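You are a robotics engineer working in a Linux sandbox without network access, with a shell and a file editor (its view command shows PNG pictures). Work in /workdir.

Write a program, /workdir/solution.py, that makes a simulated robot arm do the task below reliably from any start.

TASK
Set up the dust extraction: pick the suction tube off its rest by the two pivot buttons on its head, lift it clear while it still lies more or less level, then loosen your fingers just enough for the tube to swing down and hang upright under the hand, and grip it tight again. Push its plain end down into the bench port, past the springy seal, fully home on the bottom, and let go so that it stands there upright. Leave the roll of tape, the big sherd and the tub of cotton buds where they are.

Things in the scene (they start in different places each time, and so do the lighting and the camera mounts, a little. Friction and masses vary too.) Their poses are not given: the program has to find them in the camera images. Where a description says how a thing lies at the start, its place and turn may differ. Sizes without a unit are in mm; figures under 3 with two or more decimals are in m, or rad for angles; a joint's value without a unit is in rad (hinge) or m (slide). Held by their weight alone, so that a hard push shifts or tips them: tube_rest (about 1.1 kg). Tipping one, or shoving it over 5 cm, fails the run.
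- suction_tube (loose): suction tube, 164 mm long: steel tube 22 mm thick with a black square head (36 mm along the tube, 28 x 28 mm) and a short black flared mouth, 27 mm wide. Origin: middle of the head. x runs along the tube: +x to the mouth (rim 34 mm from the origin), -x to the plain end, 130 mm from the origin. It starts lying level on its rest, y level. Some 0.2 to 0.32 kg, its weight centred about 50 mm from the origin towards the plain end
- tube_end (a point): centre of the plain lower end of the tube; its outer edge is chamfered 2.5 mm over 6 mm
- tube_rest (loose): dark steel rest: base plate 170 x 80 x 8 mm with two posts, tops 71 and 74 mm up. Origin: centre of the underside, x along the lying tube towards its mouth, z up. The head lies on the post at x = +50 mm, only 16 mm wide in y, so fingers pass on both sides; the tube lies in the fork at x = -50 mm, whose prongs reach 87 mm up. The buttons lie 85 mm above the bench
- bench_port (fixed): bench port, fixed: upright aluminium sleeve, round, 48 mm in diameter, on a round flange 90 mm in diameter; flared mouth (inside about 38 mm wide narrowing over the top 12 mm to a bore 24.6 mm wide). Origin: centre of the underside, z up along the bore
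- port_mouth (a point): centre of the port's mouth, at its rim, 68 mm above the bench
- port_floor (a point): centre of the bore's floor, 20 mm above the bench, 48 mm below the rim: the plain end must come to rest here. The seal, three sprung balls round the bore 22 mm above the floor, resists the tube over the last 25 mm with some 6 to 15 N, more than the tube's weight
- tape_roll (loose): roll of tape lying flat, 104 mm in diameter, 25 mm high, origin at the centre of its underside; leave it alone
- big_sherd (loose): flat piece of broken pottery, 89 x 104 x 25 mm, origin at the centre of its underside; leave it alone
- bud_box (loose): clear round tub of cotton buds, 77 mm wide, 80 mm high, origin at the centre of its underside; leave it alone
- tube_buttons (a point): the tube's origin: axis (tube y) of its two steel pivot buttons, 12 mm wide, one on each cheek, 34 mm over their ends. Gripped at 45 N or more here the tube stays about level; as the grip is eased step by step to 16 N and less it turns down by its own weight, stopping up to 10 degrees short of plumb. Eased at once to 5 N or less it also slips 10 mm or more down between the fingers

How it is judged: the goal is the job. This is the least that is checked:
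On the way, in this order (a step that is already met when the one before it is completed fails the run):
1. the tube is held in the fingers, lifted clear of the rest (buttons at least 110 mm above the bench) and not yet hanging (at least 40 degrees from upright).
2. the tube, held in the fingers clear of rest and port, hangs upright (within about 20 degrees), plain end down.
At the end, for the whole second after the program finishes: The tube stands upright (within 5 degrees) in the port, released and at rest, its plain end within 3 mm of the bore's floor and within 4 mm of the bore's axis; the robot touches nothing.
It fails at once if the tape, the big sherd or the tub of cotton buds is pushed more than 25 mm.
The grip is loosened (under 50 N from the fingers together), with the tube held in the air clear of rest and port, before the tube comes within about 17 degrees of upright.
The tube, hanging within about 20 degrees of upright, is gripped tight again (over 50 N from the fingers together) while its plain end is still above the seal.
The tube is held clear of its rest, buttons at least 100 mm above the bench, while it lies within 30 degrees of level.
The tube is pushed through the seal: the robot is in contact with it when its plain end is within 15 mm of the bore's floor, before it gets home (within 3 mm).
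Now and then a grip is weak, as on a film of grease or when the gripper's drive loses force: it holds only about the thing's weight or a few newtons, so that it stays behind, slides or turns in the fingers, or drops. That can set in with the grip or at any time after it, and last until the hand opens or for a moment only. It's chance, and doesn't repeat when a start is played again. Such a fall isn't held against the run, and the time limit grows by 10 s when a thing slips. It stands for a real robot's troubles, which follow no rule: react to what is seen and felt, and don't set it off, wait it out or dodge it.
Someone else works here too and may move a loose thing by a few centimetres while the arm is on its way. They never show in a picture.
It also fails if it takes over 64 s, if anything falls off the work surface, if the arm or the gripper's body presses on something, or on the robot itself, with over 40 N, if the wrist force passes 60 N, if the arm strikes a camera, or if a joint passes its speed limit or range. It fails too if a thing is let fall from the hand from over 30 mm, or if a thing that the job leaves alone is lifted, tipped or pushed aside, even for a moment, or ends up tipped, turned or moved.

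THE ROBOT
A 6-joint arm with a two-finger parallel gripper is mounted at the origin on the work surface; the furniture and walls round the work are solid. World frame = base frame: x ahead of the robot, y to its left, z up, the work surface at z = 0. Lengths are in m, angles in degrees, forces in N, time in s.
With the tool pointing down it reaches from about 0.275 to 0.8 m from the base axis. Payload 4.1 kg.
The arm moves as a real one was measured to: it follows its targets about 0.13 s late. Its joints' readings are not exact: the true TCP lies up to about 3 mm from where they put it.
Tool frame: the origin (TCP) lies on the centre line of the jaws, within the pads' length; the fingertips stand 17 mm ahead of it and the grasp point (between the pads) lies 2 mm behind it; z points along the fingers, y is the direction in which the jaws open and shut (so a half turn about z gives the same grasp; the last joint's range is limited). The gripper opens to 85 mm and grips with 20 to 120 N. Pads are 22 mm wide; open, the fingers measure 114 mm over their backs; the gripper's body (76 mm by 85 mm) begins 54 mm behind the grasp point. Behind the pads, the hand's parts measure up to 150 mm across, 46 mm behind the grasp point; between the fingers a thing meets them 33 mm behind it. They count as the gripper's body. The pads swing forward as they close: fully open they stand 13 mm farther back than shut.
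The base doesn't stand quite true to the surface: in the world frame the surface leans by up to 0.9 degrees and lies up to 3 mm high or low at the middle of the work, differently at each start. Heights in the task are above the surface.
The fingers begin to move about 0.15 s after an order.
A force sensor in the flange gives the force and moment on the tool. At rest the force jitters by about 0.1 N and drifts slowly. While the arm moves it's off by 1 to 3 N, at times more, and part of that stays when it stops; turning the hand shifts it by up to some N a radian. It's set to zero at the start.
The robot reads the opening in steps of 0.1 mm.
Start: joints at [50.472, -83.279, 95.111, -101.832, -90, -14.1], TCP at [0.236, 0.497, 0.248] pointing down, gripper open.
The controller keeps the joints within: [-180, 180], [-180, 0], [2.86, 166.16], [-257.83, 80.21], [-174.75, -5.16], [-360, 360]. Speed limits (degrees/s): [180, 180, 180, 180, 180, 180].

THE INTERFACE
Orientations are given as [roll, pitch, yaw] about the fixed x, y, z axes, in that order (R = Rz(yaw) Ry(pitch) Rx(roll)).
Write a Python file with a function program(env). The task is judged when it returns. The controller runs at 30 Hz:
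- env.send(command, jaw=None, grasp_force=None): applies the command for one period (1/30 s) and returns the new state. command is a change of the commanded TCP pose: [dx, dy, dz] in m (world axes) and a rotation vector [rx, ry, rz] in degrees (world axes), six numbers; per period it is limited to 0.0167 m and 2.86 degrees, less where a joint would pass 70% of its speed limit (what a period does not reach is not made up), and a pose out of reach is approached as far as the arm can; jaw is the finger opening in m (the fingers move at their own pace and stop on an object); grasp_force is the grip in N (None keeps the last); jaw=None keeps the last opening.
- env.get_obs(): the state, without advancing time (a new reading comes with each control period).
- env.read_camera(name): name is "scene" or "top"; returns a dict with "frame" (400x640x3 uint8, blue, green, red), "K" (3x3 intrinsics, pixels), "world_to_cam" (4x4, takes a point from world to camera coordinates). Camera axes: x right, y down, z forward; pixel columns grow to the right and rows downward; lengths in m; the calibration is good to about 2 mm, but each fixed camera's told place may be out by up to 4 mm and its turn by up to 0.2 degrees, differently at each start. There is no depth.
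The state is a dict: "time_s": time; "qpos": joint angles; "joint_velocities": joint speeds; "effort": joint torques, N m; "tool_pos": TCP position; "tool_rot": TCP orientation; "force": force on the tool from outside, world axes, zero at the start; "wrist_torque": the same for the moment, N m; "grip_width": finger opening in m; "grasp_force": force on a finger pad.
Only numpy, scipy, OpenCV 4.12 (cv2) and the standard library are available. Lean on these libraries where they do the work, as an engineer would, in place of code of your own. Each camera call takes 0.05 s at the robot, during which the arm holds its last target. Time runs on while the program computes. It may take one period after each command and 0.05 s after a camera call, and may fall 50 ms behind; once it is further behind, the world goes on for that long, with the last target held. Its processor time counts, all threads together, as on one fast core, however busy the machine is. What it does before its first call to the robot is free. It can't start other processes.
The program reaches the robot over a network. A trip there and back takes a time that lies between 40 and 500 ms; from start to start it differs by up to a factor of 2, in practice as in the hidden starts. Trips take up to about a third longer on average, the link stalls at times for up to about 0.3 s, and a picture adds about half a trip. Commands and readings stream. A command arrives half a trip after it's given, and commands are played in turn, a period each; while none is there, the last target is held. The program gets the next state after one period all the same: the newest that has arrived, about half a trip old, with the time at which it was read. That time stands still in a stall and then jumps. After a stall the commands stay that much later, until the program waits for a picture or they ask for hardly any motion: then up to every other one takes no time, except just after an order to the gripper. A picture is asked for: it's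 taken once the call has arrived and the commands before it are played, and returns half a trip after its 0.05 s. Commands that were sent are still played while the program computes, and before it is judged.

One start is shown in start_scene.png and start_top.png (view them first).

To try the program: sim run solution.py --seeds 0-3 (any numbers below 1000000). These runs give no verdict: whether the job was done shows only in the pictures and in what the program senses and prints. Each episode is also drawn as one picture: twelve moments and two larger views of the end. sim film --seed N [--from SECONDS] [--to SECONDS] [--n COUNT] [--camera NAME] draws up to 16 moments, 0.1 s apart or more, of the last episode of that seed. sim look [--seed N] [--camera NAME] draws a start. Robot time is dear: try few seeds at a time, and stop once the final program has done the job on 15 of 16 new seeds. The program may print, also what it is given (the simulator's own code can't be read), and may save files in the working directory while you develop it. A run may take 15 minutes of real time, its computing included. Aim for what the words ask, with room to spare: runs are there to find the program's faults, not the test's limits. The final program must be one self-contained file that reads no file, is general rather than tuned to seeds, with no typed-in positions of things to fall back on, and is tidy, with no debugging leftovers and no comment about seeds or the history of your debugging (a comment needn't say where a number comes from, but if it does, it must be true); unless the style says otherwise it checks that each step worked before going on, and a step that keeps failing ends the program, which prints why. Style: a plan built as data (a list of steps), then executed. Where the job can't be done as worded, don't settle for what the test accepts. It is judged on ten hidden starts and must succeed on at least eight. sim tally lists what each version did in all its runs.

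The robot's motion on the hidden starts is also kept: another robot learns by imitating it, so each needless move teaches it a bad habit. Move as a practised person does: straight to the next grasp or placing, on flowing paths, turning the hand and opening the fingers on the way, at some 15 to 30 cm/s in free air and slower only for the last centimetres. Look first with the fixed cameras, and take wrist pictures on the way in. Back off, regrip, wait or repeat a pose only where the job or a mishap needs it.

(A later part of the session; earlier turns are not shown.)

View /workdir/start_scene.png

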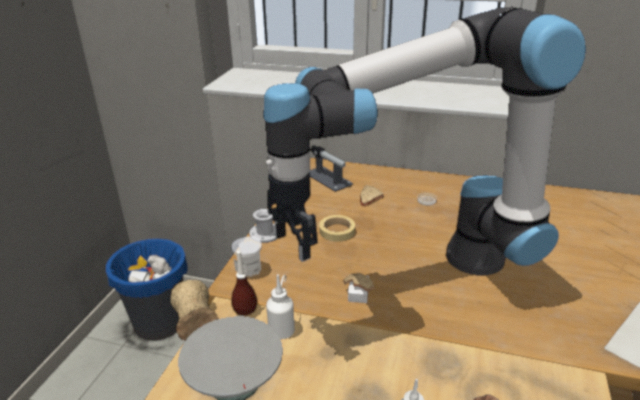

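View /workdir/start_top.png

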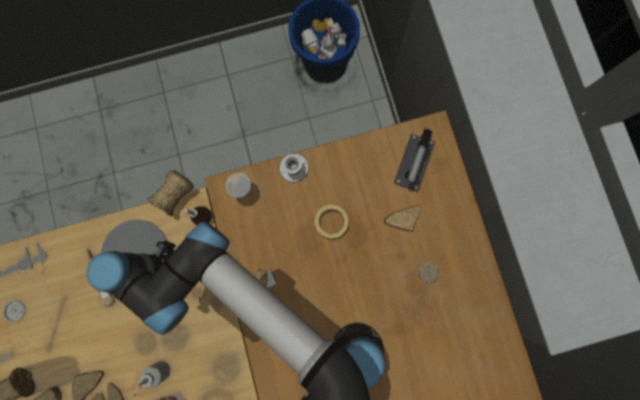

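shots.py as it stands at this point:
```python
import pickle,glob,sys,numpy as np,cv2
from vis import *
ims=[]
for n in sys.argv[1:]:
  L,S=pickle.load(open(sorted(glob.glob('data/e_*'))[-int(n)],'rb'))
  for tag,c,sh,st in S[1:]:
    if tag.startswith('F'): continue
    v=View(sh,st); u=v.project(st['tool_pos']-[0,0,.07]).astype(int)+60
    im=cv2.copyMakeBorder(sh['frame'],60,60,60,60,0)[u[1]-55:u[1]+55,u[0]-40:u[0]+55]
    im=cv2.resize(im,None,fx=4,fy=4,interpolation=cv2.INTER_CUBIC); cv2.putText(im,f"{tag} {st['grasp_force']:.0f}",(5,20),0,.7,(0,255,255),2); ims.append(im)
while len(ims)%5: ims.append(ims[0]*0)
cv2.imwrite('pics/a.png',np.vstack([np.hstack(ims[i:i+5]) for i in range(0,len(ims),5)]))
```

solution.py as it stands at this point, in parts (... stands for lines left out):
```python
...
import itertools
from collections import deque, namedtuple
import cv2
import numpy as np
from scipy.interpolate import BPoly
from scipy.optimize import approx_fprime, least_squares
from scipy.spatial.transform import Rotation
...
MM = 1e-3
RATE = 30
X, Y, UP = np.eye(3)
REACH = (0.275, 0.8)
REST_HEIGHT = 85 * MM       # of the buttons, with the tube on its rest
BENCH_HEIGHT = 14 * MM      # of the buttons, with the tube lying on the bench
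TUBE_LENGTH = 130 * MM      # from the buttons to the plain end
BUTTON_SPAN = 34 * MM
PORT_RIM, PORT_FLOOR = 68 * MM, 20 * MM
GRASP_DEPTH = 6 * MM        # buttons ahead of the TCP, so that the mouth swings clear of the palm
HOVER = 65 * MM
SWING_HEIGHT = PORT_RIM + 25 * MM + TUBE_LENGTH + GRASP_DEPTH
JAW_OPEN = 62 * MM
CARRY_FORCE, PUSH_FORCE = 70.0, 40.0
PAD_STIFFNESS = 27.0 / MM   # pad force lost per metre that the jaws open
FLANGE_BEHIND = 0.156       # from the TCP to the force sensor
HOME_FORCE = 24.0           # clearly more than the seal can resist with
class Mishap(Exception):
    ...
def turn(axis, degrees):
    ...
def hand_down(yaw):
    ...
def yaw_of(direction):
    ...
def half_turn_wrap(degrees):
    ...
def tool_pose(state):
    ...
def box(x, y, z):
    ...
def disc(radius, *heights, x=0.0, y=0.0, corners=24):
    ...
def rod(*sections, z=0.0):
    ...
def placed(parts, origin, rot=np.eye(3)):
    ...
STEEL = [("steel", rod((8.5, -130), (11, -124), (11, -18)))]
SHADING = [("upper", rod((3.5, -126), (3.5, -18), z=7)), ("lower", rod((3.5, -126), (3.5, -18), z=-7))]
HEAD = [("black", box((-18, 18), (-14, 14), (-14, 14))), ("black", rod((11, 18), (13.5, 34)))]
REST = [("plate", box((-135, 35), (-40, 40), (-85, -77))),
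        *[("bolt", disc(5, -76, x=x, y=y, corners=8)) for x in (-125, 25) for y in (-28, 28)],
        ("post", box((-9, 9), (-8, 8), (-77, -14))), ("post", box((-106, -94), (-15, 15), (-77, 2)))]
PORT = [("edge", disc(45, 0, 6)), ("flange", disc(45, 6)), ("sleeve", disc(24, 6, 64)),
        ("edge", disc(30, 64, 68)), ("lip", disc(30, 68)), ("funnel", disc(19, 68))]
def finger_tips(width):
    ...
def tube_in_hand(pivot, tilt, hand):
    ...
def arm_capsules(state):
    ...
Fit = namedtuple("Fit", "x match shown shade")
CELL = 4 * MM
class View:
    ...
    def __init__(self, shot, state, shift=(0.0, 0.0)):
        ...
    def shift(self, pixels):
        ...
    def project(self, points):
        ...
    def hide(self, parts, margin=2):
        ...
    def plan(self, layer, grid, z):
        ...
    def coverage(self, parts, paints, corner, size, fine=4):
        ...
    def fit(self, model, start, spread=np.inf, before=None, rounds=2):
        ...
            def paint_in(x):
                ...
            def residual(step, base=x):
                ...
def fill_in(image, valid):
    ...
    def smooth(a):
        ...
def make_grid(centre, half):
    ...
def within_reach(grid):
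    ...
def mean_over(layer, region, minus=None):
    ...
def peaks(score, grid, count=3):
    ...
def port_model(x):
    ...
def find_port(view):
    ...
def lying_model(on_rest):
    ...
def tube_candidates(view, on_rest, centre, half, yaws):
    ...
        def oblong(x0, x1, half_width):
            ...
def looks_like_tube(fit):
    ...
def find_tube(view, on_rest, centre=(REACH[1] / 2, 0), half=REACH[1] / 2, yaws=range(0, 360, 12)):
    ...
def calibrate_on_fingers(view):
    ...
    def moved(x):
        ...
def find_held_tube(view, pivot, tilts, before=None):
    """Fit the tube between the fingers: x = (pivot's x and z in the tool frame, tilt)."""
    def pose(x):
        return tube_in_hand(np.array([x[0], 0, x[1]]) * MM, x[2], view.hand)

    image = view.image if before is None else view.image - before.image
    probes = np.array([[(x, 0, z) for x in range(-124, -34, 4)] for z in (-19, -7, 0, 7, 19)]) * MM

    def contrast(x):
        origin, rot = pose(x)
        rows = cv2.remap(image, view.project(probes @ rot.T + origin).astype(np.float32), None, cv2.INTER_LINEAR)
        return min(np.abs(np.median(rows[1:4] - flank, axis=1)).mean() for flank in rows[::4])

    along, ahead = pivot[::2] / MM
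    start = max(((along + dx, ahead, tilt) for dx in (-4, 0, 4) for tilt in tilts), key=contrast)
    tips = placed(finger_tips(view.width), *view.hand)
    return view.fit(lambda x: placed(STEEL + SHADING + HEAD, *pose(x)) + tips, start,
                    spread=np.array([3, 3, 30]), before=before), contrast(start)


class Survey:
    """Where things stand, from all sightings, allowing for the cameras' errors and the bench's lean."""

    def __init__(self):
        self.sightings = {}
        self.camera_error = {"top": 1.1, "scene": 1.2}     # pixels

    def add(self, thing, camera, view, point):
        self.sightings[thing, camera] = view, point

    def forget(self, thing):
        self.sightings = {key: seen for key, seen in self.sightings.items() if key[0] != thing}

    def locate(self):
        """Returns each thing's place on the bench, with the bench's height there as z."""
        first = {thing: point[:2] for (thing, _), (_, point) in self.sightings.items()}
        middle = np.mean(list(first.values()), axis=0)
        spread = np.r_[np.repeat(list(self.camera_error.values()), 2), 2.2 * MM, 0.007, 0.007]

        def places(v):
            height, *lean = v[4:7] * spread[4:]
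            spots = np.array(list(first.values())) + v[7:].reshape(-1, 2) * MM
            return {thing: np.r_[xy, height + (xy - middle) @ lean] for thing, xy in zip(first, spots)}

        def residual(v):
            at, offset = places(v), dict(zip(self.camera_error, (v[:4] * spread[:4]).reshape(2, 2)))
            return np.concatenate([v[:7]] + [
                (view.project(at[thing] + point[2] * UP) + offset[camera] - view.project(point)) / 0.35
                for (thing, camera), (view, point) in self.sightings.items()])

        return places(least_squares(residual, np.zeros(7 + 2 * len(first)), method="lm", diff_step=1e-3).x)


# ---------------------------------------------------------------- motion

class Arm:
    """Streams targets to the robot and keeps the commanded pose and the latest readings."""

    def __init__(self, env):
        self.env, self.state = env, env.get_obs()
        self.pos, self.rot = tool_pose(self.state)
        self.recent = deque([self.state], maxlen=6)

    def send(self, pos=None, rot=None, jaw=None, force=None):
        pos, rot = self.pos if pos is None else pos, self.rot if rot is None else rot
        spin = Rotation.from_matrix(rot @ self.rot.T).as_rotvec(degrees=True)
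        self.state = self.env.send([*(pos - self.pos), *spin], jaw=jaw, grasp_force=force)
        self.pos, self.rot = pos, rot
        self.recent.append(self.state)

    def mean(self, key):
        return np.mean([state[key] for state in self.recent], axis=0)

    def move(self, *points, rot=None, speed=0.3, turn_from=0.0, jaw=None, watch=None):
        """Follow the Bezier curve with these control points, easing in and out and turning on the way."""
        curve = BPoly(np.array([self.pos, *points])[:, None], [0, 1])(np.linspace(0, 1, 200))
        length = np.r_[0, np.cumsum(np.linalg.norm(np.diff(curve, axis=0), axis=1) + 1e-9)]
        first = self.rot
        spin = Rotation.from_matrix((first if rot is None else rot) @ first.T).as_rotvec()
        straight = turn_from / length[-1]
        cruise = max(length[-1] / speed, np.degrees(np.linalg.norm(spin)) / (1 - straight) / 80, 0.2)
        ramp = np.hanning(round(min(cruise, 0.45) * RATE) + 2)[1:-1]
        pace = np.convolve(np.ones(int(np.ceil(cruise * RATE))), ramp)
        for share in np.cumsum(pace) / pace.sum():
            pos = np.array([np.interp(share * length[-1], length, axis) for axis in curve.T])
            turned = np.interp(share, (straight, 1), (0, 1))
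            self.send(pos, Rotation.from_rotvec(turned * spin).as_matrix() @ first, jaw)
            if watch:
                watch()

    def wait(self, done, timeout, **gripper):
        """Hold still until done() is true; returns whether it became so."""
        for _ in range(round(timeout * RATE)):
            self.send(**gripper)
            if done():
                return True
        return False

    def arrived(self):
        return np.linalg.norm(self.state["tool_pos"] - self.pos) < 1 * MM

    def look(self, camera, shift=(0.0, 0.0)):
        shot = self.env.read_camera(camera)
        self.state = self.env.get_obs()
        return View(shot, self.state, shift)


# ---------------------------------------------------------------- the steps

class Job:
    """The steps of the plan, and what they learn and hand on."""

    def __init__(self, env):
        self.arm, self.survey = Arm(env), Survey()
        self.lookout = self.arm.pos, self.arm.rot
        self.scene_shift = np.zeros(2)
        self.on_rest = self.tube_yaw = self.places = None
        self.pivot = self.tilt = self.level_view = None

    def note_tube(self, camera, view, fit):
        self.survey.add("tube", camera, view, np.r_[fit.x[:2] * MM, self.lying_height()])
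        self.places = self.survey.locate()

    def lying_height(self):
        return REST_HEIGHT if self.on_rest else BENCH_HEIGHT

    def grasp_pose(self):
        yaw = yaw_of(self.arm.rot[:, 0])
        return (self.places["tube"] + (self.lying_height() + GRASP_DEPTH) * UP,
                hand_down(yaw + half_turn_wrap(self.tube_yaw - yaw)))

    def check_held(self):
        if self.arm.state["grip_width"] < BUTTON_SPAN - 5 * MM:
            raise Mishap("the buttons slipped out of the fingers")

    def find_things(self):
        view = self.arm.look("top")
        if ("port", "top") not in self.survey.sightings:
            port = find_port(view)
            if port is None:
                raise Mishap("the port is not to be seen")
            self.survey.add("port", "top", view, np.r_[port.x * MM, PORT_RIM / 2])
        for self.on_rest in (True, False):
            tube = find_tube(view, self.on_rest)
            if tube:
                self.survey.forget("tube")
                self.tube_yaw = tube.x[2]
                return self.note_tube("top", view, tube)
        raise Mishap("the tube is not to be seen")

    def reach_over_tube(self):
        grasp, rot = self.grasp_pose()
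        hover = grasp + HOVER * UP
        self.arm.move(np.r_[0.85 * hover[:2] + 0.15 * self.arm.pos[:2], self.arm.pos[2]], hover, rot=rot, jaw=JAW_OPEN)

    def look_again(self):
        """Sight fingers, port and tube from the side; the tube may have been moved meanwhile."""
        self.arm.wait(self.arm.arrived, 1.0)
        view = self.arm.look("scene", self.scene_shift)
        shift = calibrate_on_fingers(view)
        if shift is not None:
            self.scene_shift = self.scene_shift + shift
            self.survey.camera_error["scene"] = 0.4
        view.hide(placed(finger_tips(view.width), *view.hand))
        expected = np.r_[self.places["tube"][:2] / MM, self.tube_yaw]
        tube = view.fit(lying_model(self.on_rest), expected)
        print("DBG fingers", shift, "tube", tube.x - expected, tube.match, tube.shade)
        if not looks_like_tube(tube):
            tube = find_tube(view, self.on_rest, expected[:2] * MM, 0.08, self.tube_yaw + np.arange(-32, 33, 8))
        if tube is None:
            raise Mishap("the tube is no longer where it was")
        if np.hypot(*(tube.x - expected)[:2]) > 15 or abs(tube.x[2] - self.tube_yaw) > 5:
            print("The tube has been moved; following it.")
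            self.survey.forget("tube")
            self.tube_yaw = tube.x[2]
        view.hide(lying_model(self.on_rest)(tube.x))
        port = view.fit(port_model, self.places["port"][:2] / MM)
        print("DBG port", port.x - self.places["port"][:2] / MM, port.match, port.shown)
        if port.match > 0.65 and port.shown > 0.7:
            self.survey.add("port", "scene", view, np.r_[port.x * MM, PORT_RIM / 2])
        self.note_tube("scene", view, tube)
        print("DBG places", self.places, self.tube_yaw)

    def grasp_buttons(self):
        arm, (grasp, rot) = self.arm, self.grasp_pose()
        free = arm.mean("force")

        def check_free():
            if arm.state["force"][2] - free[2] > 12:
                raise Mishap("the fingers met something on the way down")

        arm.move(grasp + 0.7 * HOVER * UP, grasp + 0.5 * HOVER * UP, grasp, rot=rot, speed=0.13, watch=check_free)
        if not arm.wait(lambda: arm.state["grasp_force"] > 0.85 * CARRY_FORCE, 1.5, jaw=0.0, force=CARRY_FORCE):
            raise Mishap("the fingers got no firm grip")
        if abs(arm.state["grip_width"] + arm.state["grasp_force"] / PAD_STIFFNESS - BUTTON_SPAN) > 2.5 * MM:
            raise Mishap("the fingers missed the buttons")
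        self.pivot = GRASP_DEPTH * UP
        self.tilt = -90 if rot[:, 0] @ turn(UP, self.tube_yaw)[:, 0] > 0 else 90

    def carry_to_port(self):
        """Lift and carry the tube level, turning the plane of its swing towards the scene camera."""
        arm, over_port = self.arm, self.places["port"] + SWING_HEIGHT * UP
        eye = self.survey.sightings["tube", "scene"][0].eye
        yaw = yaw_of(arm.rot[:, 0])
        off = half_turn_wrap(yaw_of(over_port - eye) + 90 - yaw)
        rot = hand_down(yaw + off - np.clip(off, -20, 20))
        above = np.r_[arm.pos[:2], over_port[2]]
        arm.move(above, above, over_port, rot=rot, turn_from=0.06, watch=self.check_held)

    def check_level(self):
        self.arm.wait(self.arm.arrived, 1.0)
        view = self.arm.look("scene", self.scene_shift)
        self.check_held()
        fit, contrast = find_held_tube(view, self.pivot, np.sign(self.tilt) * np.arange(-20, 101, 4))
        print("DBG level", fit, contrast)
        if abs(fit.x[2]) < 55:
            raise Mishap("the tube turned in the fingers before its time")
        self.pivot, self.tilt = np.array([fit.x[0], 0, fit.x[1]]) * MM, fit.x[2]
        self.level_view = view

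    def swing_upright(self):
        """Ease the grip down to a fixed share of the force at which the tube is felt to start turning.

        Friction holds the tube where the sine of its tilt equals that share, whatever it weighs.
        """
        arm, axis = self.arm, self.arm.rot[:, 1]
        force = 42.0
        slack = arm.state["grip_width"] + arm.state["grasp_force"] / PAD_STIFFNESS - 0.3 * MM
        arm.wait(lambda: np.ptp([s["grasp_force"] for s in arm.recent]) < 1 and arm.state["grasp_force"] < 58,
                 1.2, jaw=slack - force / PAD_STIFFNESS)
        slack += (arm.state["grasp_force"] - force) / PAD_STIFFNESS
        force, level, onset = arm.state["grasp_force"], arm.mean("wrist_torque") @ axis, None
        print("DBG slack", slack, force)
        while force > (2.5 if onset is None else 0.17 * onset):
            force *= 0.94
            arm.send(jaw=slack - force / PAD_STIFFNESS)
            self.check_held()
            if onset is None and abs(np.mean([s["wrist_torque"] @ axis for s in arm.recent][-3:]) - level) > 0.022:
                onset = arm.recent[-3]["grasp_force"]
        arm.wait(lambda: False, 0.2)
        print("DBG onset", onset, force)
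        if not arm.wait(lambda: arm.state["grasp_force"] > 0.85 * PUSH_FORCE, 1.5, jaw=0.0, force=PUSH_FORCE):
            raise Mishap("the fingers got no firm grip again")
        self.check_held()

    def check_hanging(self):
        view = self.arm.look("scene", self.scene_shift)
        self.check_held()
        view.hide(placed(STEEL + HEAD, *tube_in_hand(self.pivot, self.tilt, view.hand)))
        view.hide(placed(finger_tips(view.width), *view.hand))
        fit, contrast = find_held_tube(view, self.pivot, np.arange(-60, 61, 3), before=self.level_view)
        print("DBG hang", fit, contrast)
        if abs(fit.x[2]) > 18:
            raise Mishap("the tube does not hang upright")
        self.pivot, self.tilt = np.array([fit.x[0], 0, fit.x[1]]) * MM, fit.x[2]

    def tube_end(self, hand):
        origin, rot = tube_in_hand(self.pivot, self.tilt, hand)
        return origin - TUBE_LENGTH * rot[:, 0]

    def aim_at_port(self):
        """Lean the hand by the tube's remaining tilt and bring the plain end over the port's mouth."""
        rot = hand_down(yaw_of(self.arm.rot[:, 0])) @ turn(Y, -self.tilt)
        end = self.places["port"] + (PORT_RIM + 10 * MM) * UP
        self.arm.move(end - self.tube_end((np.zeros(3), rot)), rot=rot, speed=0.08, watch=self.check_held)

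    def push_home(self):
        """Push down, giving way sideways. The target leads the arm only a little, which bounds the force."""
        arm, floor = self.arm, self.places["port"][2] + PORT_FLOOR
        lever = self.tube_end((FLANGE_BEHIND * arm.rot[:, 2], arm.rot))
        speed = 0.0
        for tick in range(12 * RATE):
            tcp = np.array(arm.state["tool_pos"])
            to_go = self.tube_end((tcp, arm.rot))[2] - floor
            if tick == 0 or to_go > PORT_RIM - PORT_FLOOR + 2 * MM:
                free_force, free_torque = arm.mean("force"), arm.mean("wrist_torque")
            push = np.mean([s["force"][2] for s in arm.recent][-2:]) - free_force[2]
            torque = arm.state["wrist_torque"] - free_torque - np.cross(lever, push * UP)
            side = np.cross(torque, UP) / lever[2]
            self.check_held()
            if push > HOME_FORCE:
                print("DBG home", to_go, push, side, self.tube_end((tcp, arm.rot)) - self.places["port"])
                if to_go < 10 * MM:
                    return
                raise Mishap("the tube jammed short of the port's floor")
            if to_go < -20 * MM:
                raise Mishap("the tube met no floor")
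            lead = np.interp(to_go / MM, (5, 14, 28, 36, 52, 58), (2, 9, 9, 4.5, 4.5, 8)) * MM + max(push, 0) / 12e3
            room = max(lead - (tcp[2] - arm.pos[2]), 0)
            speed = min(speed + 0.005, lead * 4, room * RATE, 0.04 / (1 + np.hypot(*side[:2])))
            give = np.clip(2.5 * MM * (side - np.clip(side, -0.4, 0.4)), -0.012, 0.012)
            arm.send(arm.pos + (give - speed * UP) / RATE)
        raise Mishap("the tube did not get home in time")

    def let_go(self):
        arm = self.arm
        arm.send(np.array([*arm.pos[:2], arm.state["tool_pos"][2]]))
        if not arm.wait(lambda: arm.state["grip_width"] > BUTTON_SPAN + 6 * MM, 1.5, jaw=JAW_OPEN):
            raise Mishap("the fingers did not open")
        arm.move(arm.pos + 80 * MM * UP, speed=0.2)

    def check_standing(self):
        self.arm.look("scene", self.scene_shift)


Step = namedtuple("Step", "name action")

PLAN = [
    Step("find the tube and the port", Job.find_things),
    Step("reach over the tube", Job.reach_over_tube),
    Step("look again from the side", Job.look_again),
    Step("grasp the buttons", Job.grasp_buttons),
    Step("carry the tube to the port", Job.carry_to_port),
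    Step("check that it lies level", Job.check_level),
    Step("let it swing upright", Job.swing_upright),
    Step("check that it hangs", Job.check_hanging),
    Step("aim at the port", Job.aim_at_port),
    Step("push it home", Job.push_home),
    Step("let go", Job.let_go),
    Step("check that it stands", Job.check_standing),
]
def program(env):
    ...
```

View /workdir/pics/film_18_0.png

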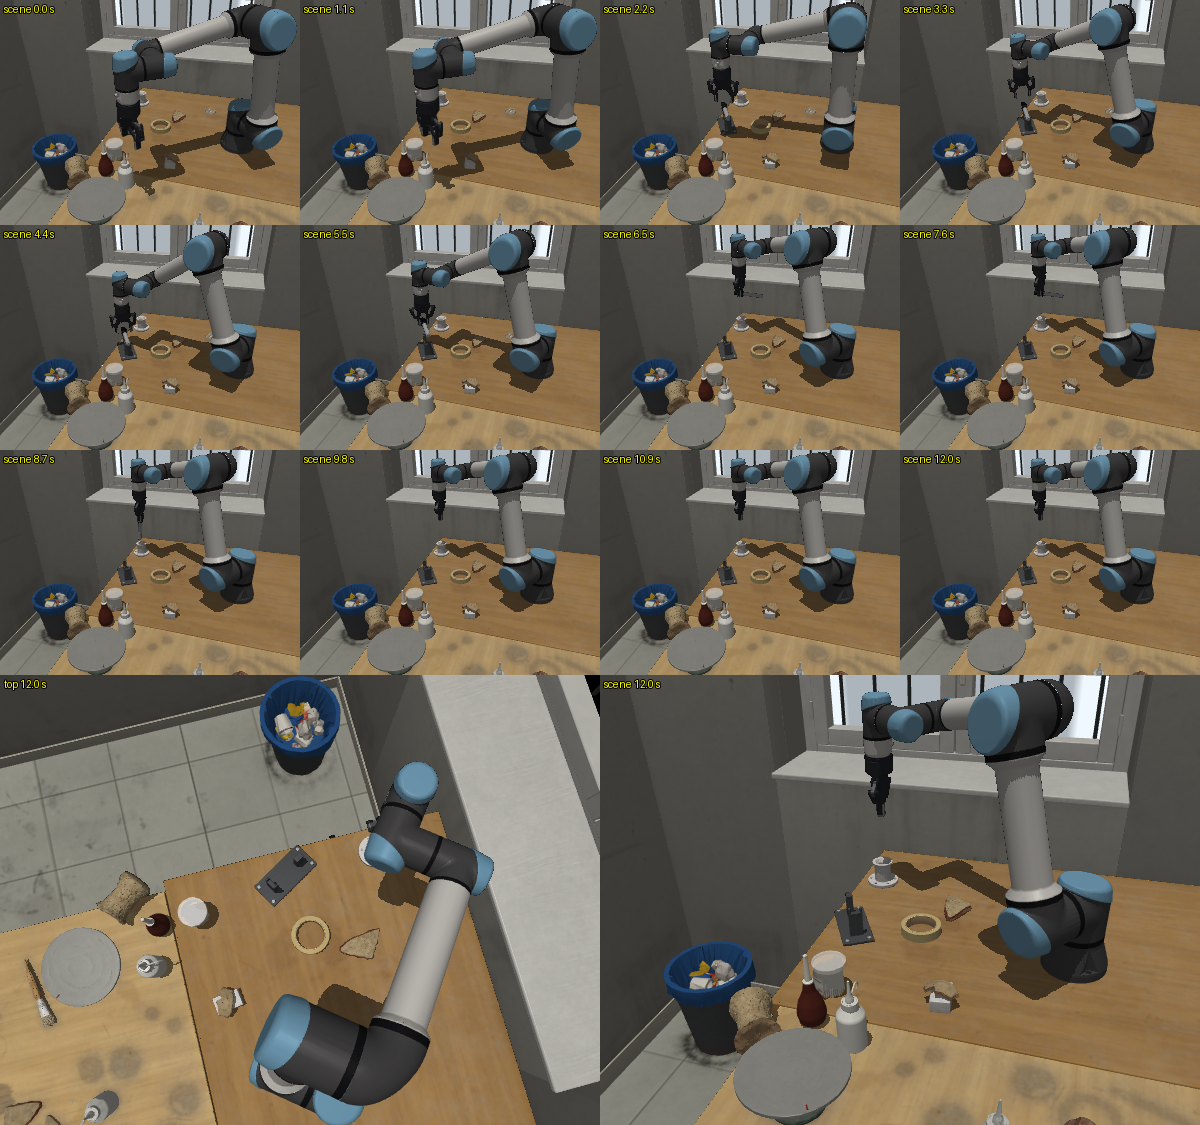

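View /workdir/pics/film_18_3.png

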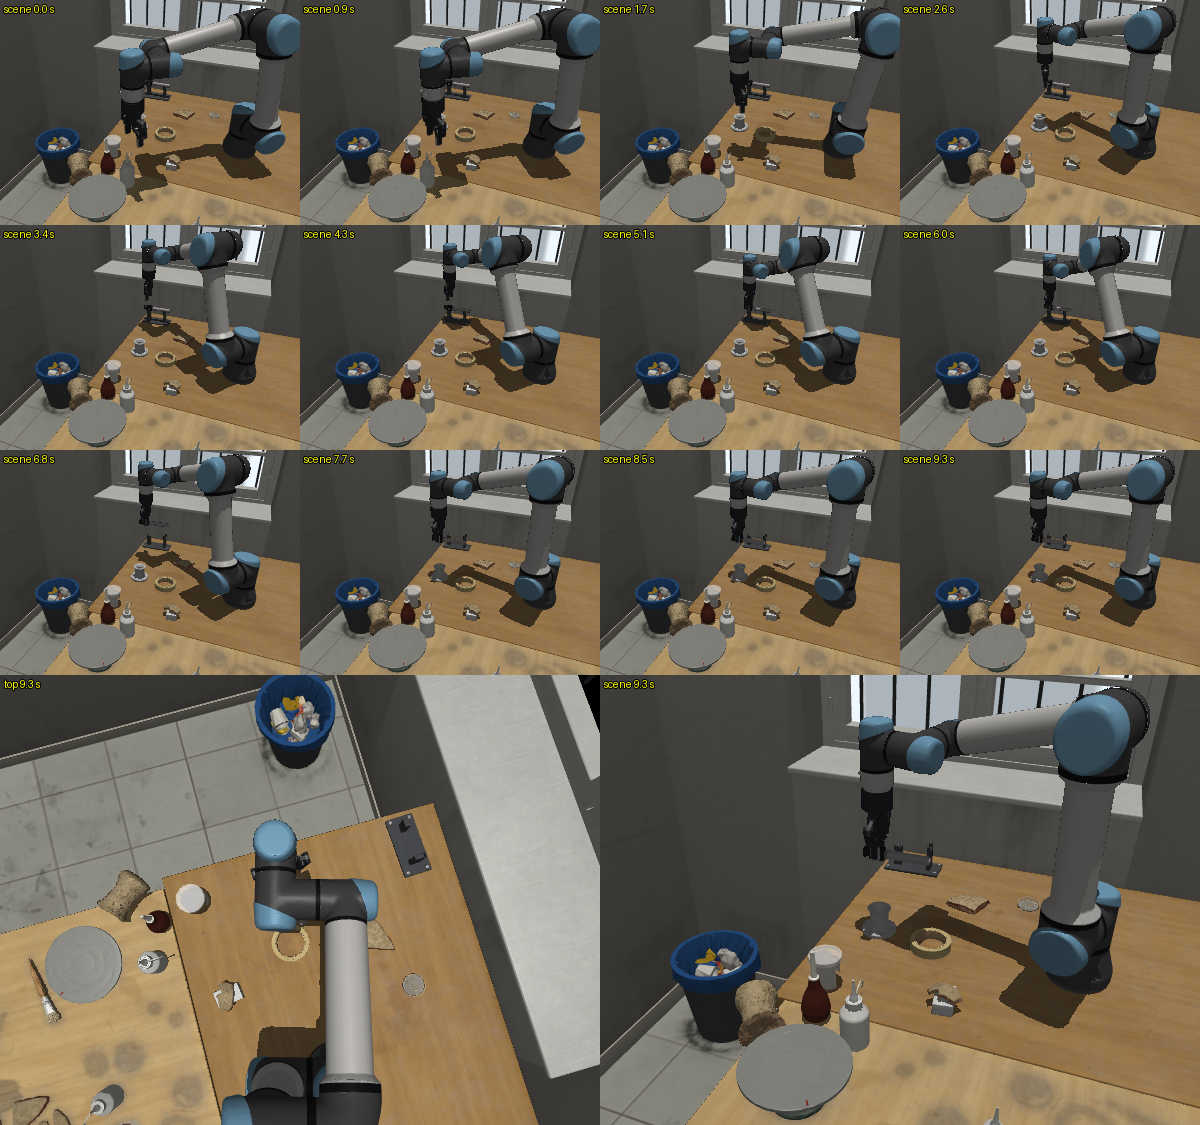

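```bash
cd /workdir; cat > t4.py <<'E'
from solution import *
import pickle,glob,time
ims=[]
for fn in sorted(glob.glob('data/e_*')):
    L,S=pickle.load(open(fn,'rb'))
    for tag,c,shot,s in S:
        if c!='scene' or tag not in('hover','look_again'): continue
        v=View(shot,s); sh=calibrate_on_fingers(v)
        u=v.project(v.hand[0]).astype(int); lo=u-[26,34]; k=12
        im=cv2.resize(np.clip(v.image[lo[1]:lo[1]+50,lo[0]:lo[0]+52]*1.8,0,255).astype('u1'),None,fx=k,fy=k,interpolation=cv2.INTER_CUBIC)
        for _,p in placed(finger_tips(v.width),*v.hand): cv2.polylines(im,[cv2.convexHull(((v.project(p)-lo+.5)*k).astype('i4'))],True,(0,255,0),1)
        cs,_=cv2.findContours(cv2.resize(v.clear[lo[1]:lo[1]+50,lo[0]:lo[0]+52],None,fx=k,fy=k,interpolation=0),cv2.RETR_LIST,1); cv2.drawContours(im,cs,-1,(0,0,255))
        cv2.putText(im,str(sh.round(1)),(5,20),0,.7,(0,255,255),2); ims.append(im)
cv2.imwrite('pics/a.png',np.vstack([np.hstack(ims[i:i+3]) for i in range(0,6,3)]))
E
python3 t4.py
```

View /workdir/pics/a.png

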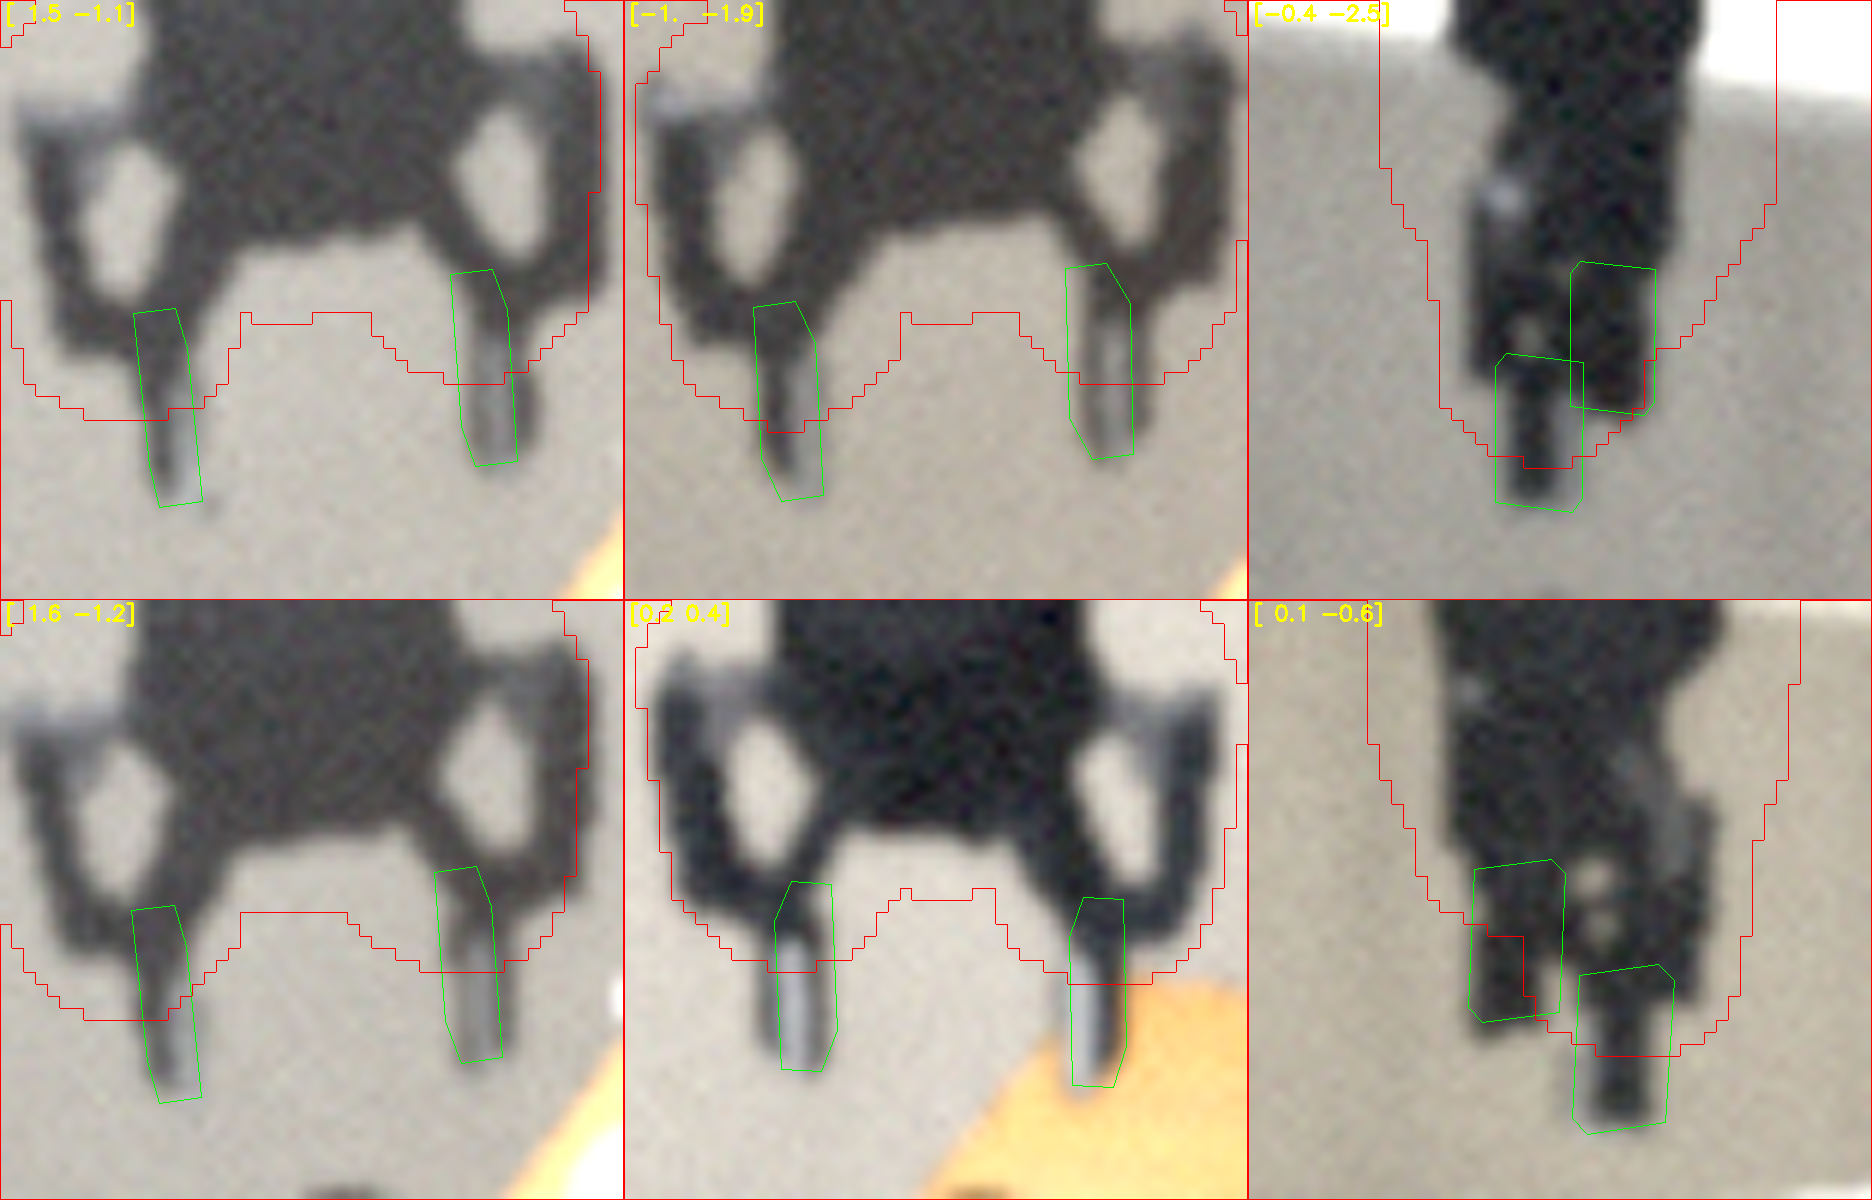

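```bash
cd /workdir; cat > t5.py <<'E'
import solution as S_
from solution import *
import pickle,glob,time,scipy.optimize as so
np.set_printoptions(precision=1,suppress=True,legacy='1.25',linewidth=200)
def slab(hw,*pts): return np.array([(s*hw,y,z) for y,z in pts for s in(-1,1)])*MM
names='padt backw backt backz folw fy fz fy2 fz2 cw cy cz ct sw sy sz sy2 sz2 st bw by bx2'.split()
p0=np.array([7.5,7,13,11,13.5,40,-24,60,-27,8,70,-68,12,19,40,-28,16,-58,12,15,22,37.])
def hand(p,view,dw=0):
    d=dict(zip(names,p)); g=type('o',(),d); h=31+dw; tip=11.7-dw*.5
    fing=[('pad',slab(11,(h,tip),(h+g.padt,tip),(h,tip-37.5),(h+g.padt,tip-37.5))),
     ('black',slab(g.backw,(h+6,g.backz-dw*.5),(h+g.backt,g.backz-dw*.5),(h+6,-30),(h+g.backt,-30))),
     ('black',slab(g.folw,(g.fy+dw,g.fz),(g.fy2+dw,g.fz2),(g.fy2+dw,g.fz2-11),(g.fy+dw,g.fz-11))),
     ('black',slab(g.cw,(g.fy2+dw,g.fz2-3),(g.fy2+dw-g.ct,g.fz2-3),(g.cy+dw,g.cz),(g.cy+dw-g.ct,g.cz))),
     ('black',slab(g.sw,(g.sy+dw,g.sz),(g.sy+dw+g.st*.6,g.sz-g.st*.6),(g.sy2,g.sz2),(g.sy2+g.st,g.sz2-g.st*.6)))]
    body=[('black',np.vstack([slab(g.bw,(-g.by,-56),(g.by,-56)),slab(g.bx2,(-35,-85),(35,-85)),slab(g.bx2,(-35,-110),(35,-110))]))]
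    parts=placed(fing+[(a,b*[1,-1,1]) for a,b in fing],*view.hand)
    parts.sort(key=lambda q:-np.linalg.norm((q[1].mean(0)-view.eye)[:2]))
    return placed(body,*view.hand)+parts
V=[]
oc=S_.arm_capsules
S_.arm_capsules=lambda s:oc(s)[:-3]
for fn in sorted(glob.glob('data/e_*')):
    L,S=pickle.load(open(fn,'rb'))
    for tag,c,shot,s in S:
        if c!='scene' or tag not in('hover','look_again'): continue
        v=View(shot,s); v.hide(placed([('a',box((-60,60),(-90,90),(-200,-110)))],*v.hand),0)
        u=v.project(v.hand[0]-[0,0,.072]); v.clear[:int(u[1])]=0
        V.append(v)
X0=[np.zeros(2) for v in V]; p=p0.copy()
ls=so.least_squares
for it in range(4):
    R=[]
    class Stop(Exception): pass
    for v,x in zip(V,X0):
        def cap(res,*a,**k): R.append(res); raise Stop
        S_.least_squares=cap
        try: v.fit(lambda x,v=v:placed(hand(x[2:],v,(v.width/MM-62)/2),x[:2]@v.axes[:2]*MM),np.r_[x,p])
        except Stop: pass
    n=len(p)
    def res(d): return np.concatenate([r(np.r_[d[n+2*i:n+2*i+2],d[:n]]) for i,r in enumerate(R)]+[(p+d[:n]-p0)*4])
    r=ls(res,np.zeros(n+2*len(V)),lambda d:approx_fprime(d,res,.8),loss='soft_l1',f_scale=8,max_nfev=8)
    p=p+r.x[:n]; X0=[x+r.x[n+2*i:n+2*i+2] for i,x in enumerate(X0)]
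    print(r.cost,dict(zip(names,p.round(1))),np.array(X0).T)
ims=[]
for v,x in zip(V,X0):
    u=v.project(v.hand[0]).astype(int); lo=u-[26,34]; k=12
    im=cv2.resize(np.clip(v.image[lo[1]:lo[1]+50,lo[0]:lo[0]+52]*1.8,0,255).astype('u1'),None,fx=k,fy=k,interpolation=cv2.INTER_CUBIC)
    for _,q in placed(hand(p,v,(v.width/MM-62)/2),x@v.axes[:2]*MM): cv2.polylines(im,[cv2.convexHull(((v.project(q)-lo+.5)*k).astype('i4'))],True,(0,255,0),1)
    ims.append(im)
cv2.imwrite('pics/a.png',np.vstack([np.hstack(ims[i:i+3]) for i in range(0,6,3)]))
E
OMP_NUM_THREADS=1 python3 t5.py
cat > pend.py <<'E'
import numpy as np
def sim(F0,rate,end,L=.05,k2=.0047,r=.004,hold=.1):
    g=9.81; th=np.pi/2; w=0; dt=5e-4; t=0; slip=0; Fs=40; T=np.log(Fs/end)/-np.log(rate)/30+hold
    while t<T:
        F=max(Fs*rate**int(t*30),end); fr=g*L*F/F0
        load=(g+L*w*w*np.cos(th)); cap=fr/r
        a=-g*L*np.sin(th)
        q=min(load/cap,.999); fr*=np.sqrt(1-q*q)
        slip+=abs(w)*dt*r*q/np.sqrt(1-q*q)
        wn=w+a/k2*dt; d=fr/k2*dt; w=0 if abs(wn)<d else wn-np.sign(wn)*d
        th+=w*dt; t+=dt
    return np.degrees(th),slip*1e3
for rate in (.96,.94,.92,.9):
  for sh in (.4,.33,.27,.2,.15):
    print(rate,sh,[tuple(np.round(sim(F0,rate,sh*F0),1).tolist()) for F0 in (14,18,24,32)])
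E
python3 pend.py
```

View /workdir/pics/a.png

```text
0.0 {'padt': 7.5, 'backw': 7.0, 'backt': 13.0, 'backz': 11.0, 'folw': 13.5, 'fy': 40.0, 'fz': -24.0, 'fy2': 60.0, 'fz2': -27.0, 'cw': 8.0, 'cy': 70.0, 'cz': -68.0, 'ct': 12.0, 'sw': 19.0, 'sy': 40.0, 'sz': -28.0, 'sy2': 16.0, 'sz2': -58.0, 'st': 12.0, 'bw': 15.0, 'by': 22.0, 'bx2': 37.0} [[0. 0. 0. 0. 0. 0.]
 [0. 0. 0. 0. 0. 0.]]
0.0 {'padt': 7.5, 'backw': 7.0, 'backt': 13.0, 'backz': 11.0, 'folw': 13.5, 'fy': 40.0, 'fz': -24.0, 'fy2': 60.0, 'fz2': -27.0, 'cw': 8.0, 'cy': 70.0, 'cz': -68.0, 'ct': 12.0, 'sw': 19.0, 'sy': 40.0, 'sz': -28.0, 'sy2': 16.0, 'sz2': -58.0, 'st': 12.0, 'bw': 15.0, 'by': 22.0, 'bx2': 37.0} [[0. 0. 0. 0. 0. 0.]
 [0. 0. 0. 0. 0. 0.]]
0.0 {'padt': 7.5, 'backw': 7.0, 'backt': 13.0, 'backz': 11.0, 'folw': 13.5, 'fy': 40.0, 'fz': -24.0, 'fy2': 60.0, 'fz2': -27.0, 'cw': 8.0, 'cy': 70.0, 'cz': -68.0, 'ct': 12.0, 'sw': 19.0, 'sy': 40.0, 'sz': -28.0, 'sy2': 16.0, 'sz2': -58.0, 'st': 12.0, 'bw': 15.0, 'by': 22.0, 'bx2': 37.0} [[0. 0. 0. 0. 0. 0.]
 [0. 0. 0. 0. 0. 0.]]
0.0 {'padt': 7.5, 'backw': 7.0, 'backt': 13.0, 'backz': 11.0, 'folw': 13.5, 'fy': 40.0, 'fz': -24.0, 'fy2': 60.0, 'fz2': -27.0, 'cw': 8.0, 'cy': 70.0, 'cz': -68.0, 'ct': 12.0, 'sw': 19.0, 'sy': 40.0, 'sz': -28.0, 'sy2': 16.0, 'sz2': -58.0, 'st': 12.0, 'bw': 15.0, 'by': 22.0, 'bx2': 37.0} [[0. 0. 0. 0. 0. 0.]
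 [0. 0. 0. 0. 0. 0.]]
0.96 0.4 [(3.4, 0.8), (3.4, 0.8), (3.5, 0.8), (3.5, 0.8)]
0.96 0.33 [(3.4, 0.8), (3.4, 0.8), (3.5, 0.8), (3.5, 0.8)]
0.96 0.27 [(3.4, 0.8), (3.4, 0.8), (3.5, 0.8), (3.5, 0.8)]
0.96 0.2 [(3.4, 0.8), (3.4, 0.8), (3.5, 0.8), (3.5, 0.8)]
0.96 0.15 [(3.4, 0.8), (3.4, 0.8), (3.5, 0.8), (3.5, 0.8)]
0.94 0.4 [(-10.7, 1.2), (-10.7, 1.2), (-10.7, 1.2), (-10.6, 1.2)]
0.94 0.33 [(-10.8, 1.2), (-10.7, 1.2), (-10.7, 1.2), (-10.6, 1.2)]
0.94 0.27 [(-10.8, 1.2), (-10.7, 1.2), (-10.7, 1.2), (-10.6, 1.2)]
0.94 0.2 [(-10.7, 1.2), (-10.6, 1.2), (-10.6, 1.2), (-10.6, 1.2)]
0.94 0.15 [(-6.9, 1.3), (-6.9, 1.3), (-6.9, 1.3), (-7.0, 1.3)]
0.92 0.4 [(-16.6, 1.5), (-16.7, 1.5), (-16.8, 1.5), (-16.7, 1.5)]
0.92 0.33 [(-21.4, 1.6), (-21.4, 1.6), (-21.6, 1.6), (-21.4, 1.6)]
0.92 0.27 [(-18.1, 1.7), (-18.1, 1.7), (-18.3, 1.7), (-18.2, 1.7)]
0.92 0.2 [(-6.6, 2.0), (-6.6, 2.0), (-6.6, 2.1), (-6.6, 2.0)]
0.92 0.15 [(2.2, 2.5), (2.2, 2.5), (2.5, 2.5), (2.3, 2.5)]
0.9 0.4 [(-5.8, 1.5), (-6.1, 1.5), (-6.0, 1.5), (-5.7, 1.5)]
0.9 0.33 [(-25.2, 2.0), (-25.2, 2.0), (-25.2, 2.0), (-25.2, 2.0)]
0.9 0.27 [(-30.5, 2.2), (-30.3, 2.2), (-30.4, 2.2), (-30.5, 2.2)]
0.9 0.2 [(-20.3, 2.5), (-20.1, 2.5), (-20.2, 2.5), (-20.3, 2.5)]
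0.9 0.15 [(0.2, 3.6), (0.2, 3.6), (0.2, 3.6), (0.2, 3.6)]
```

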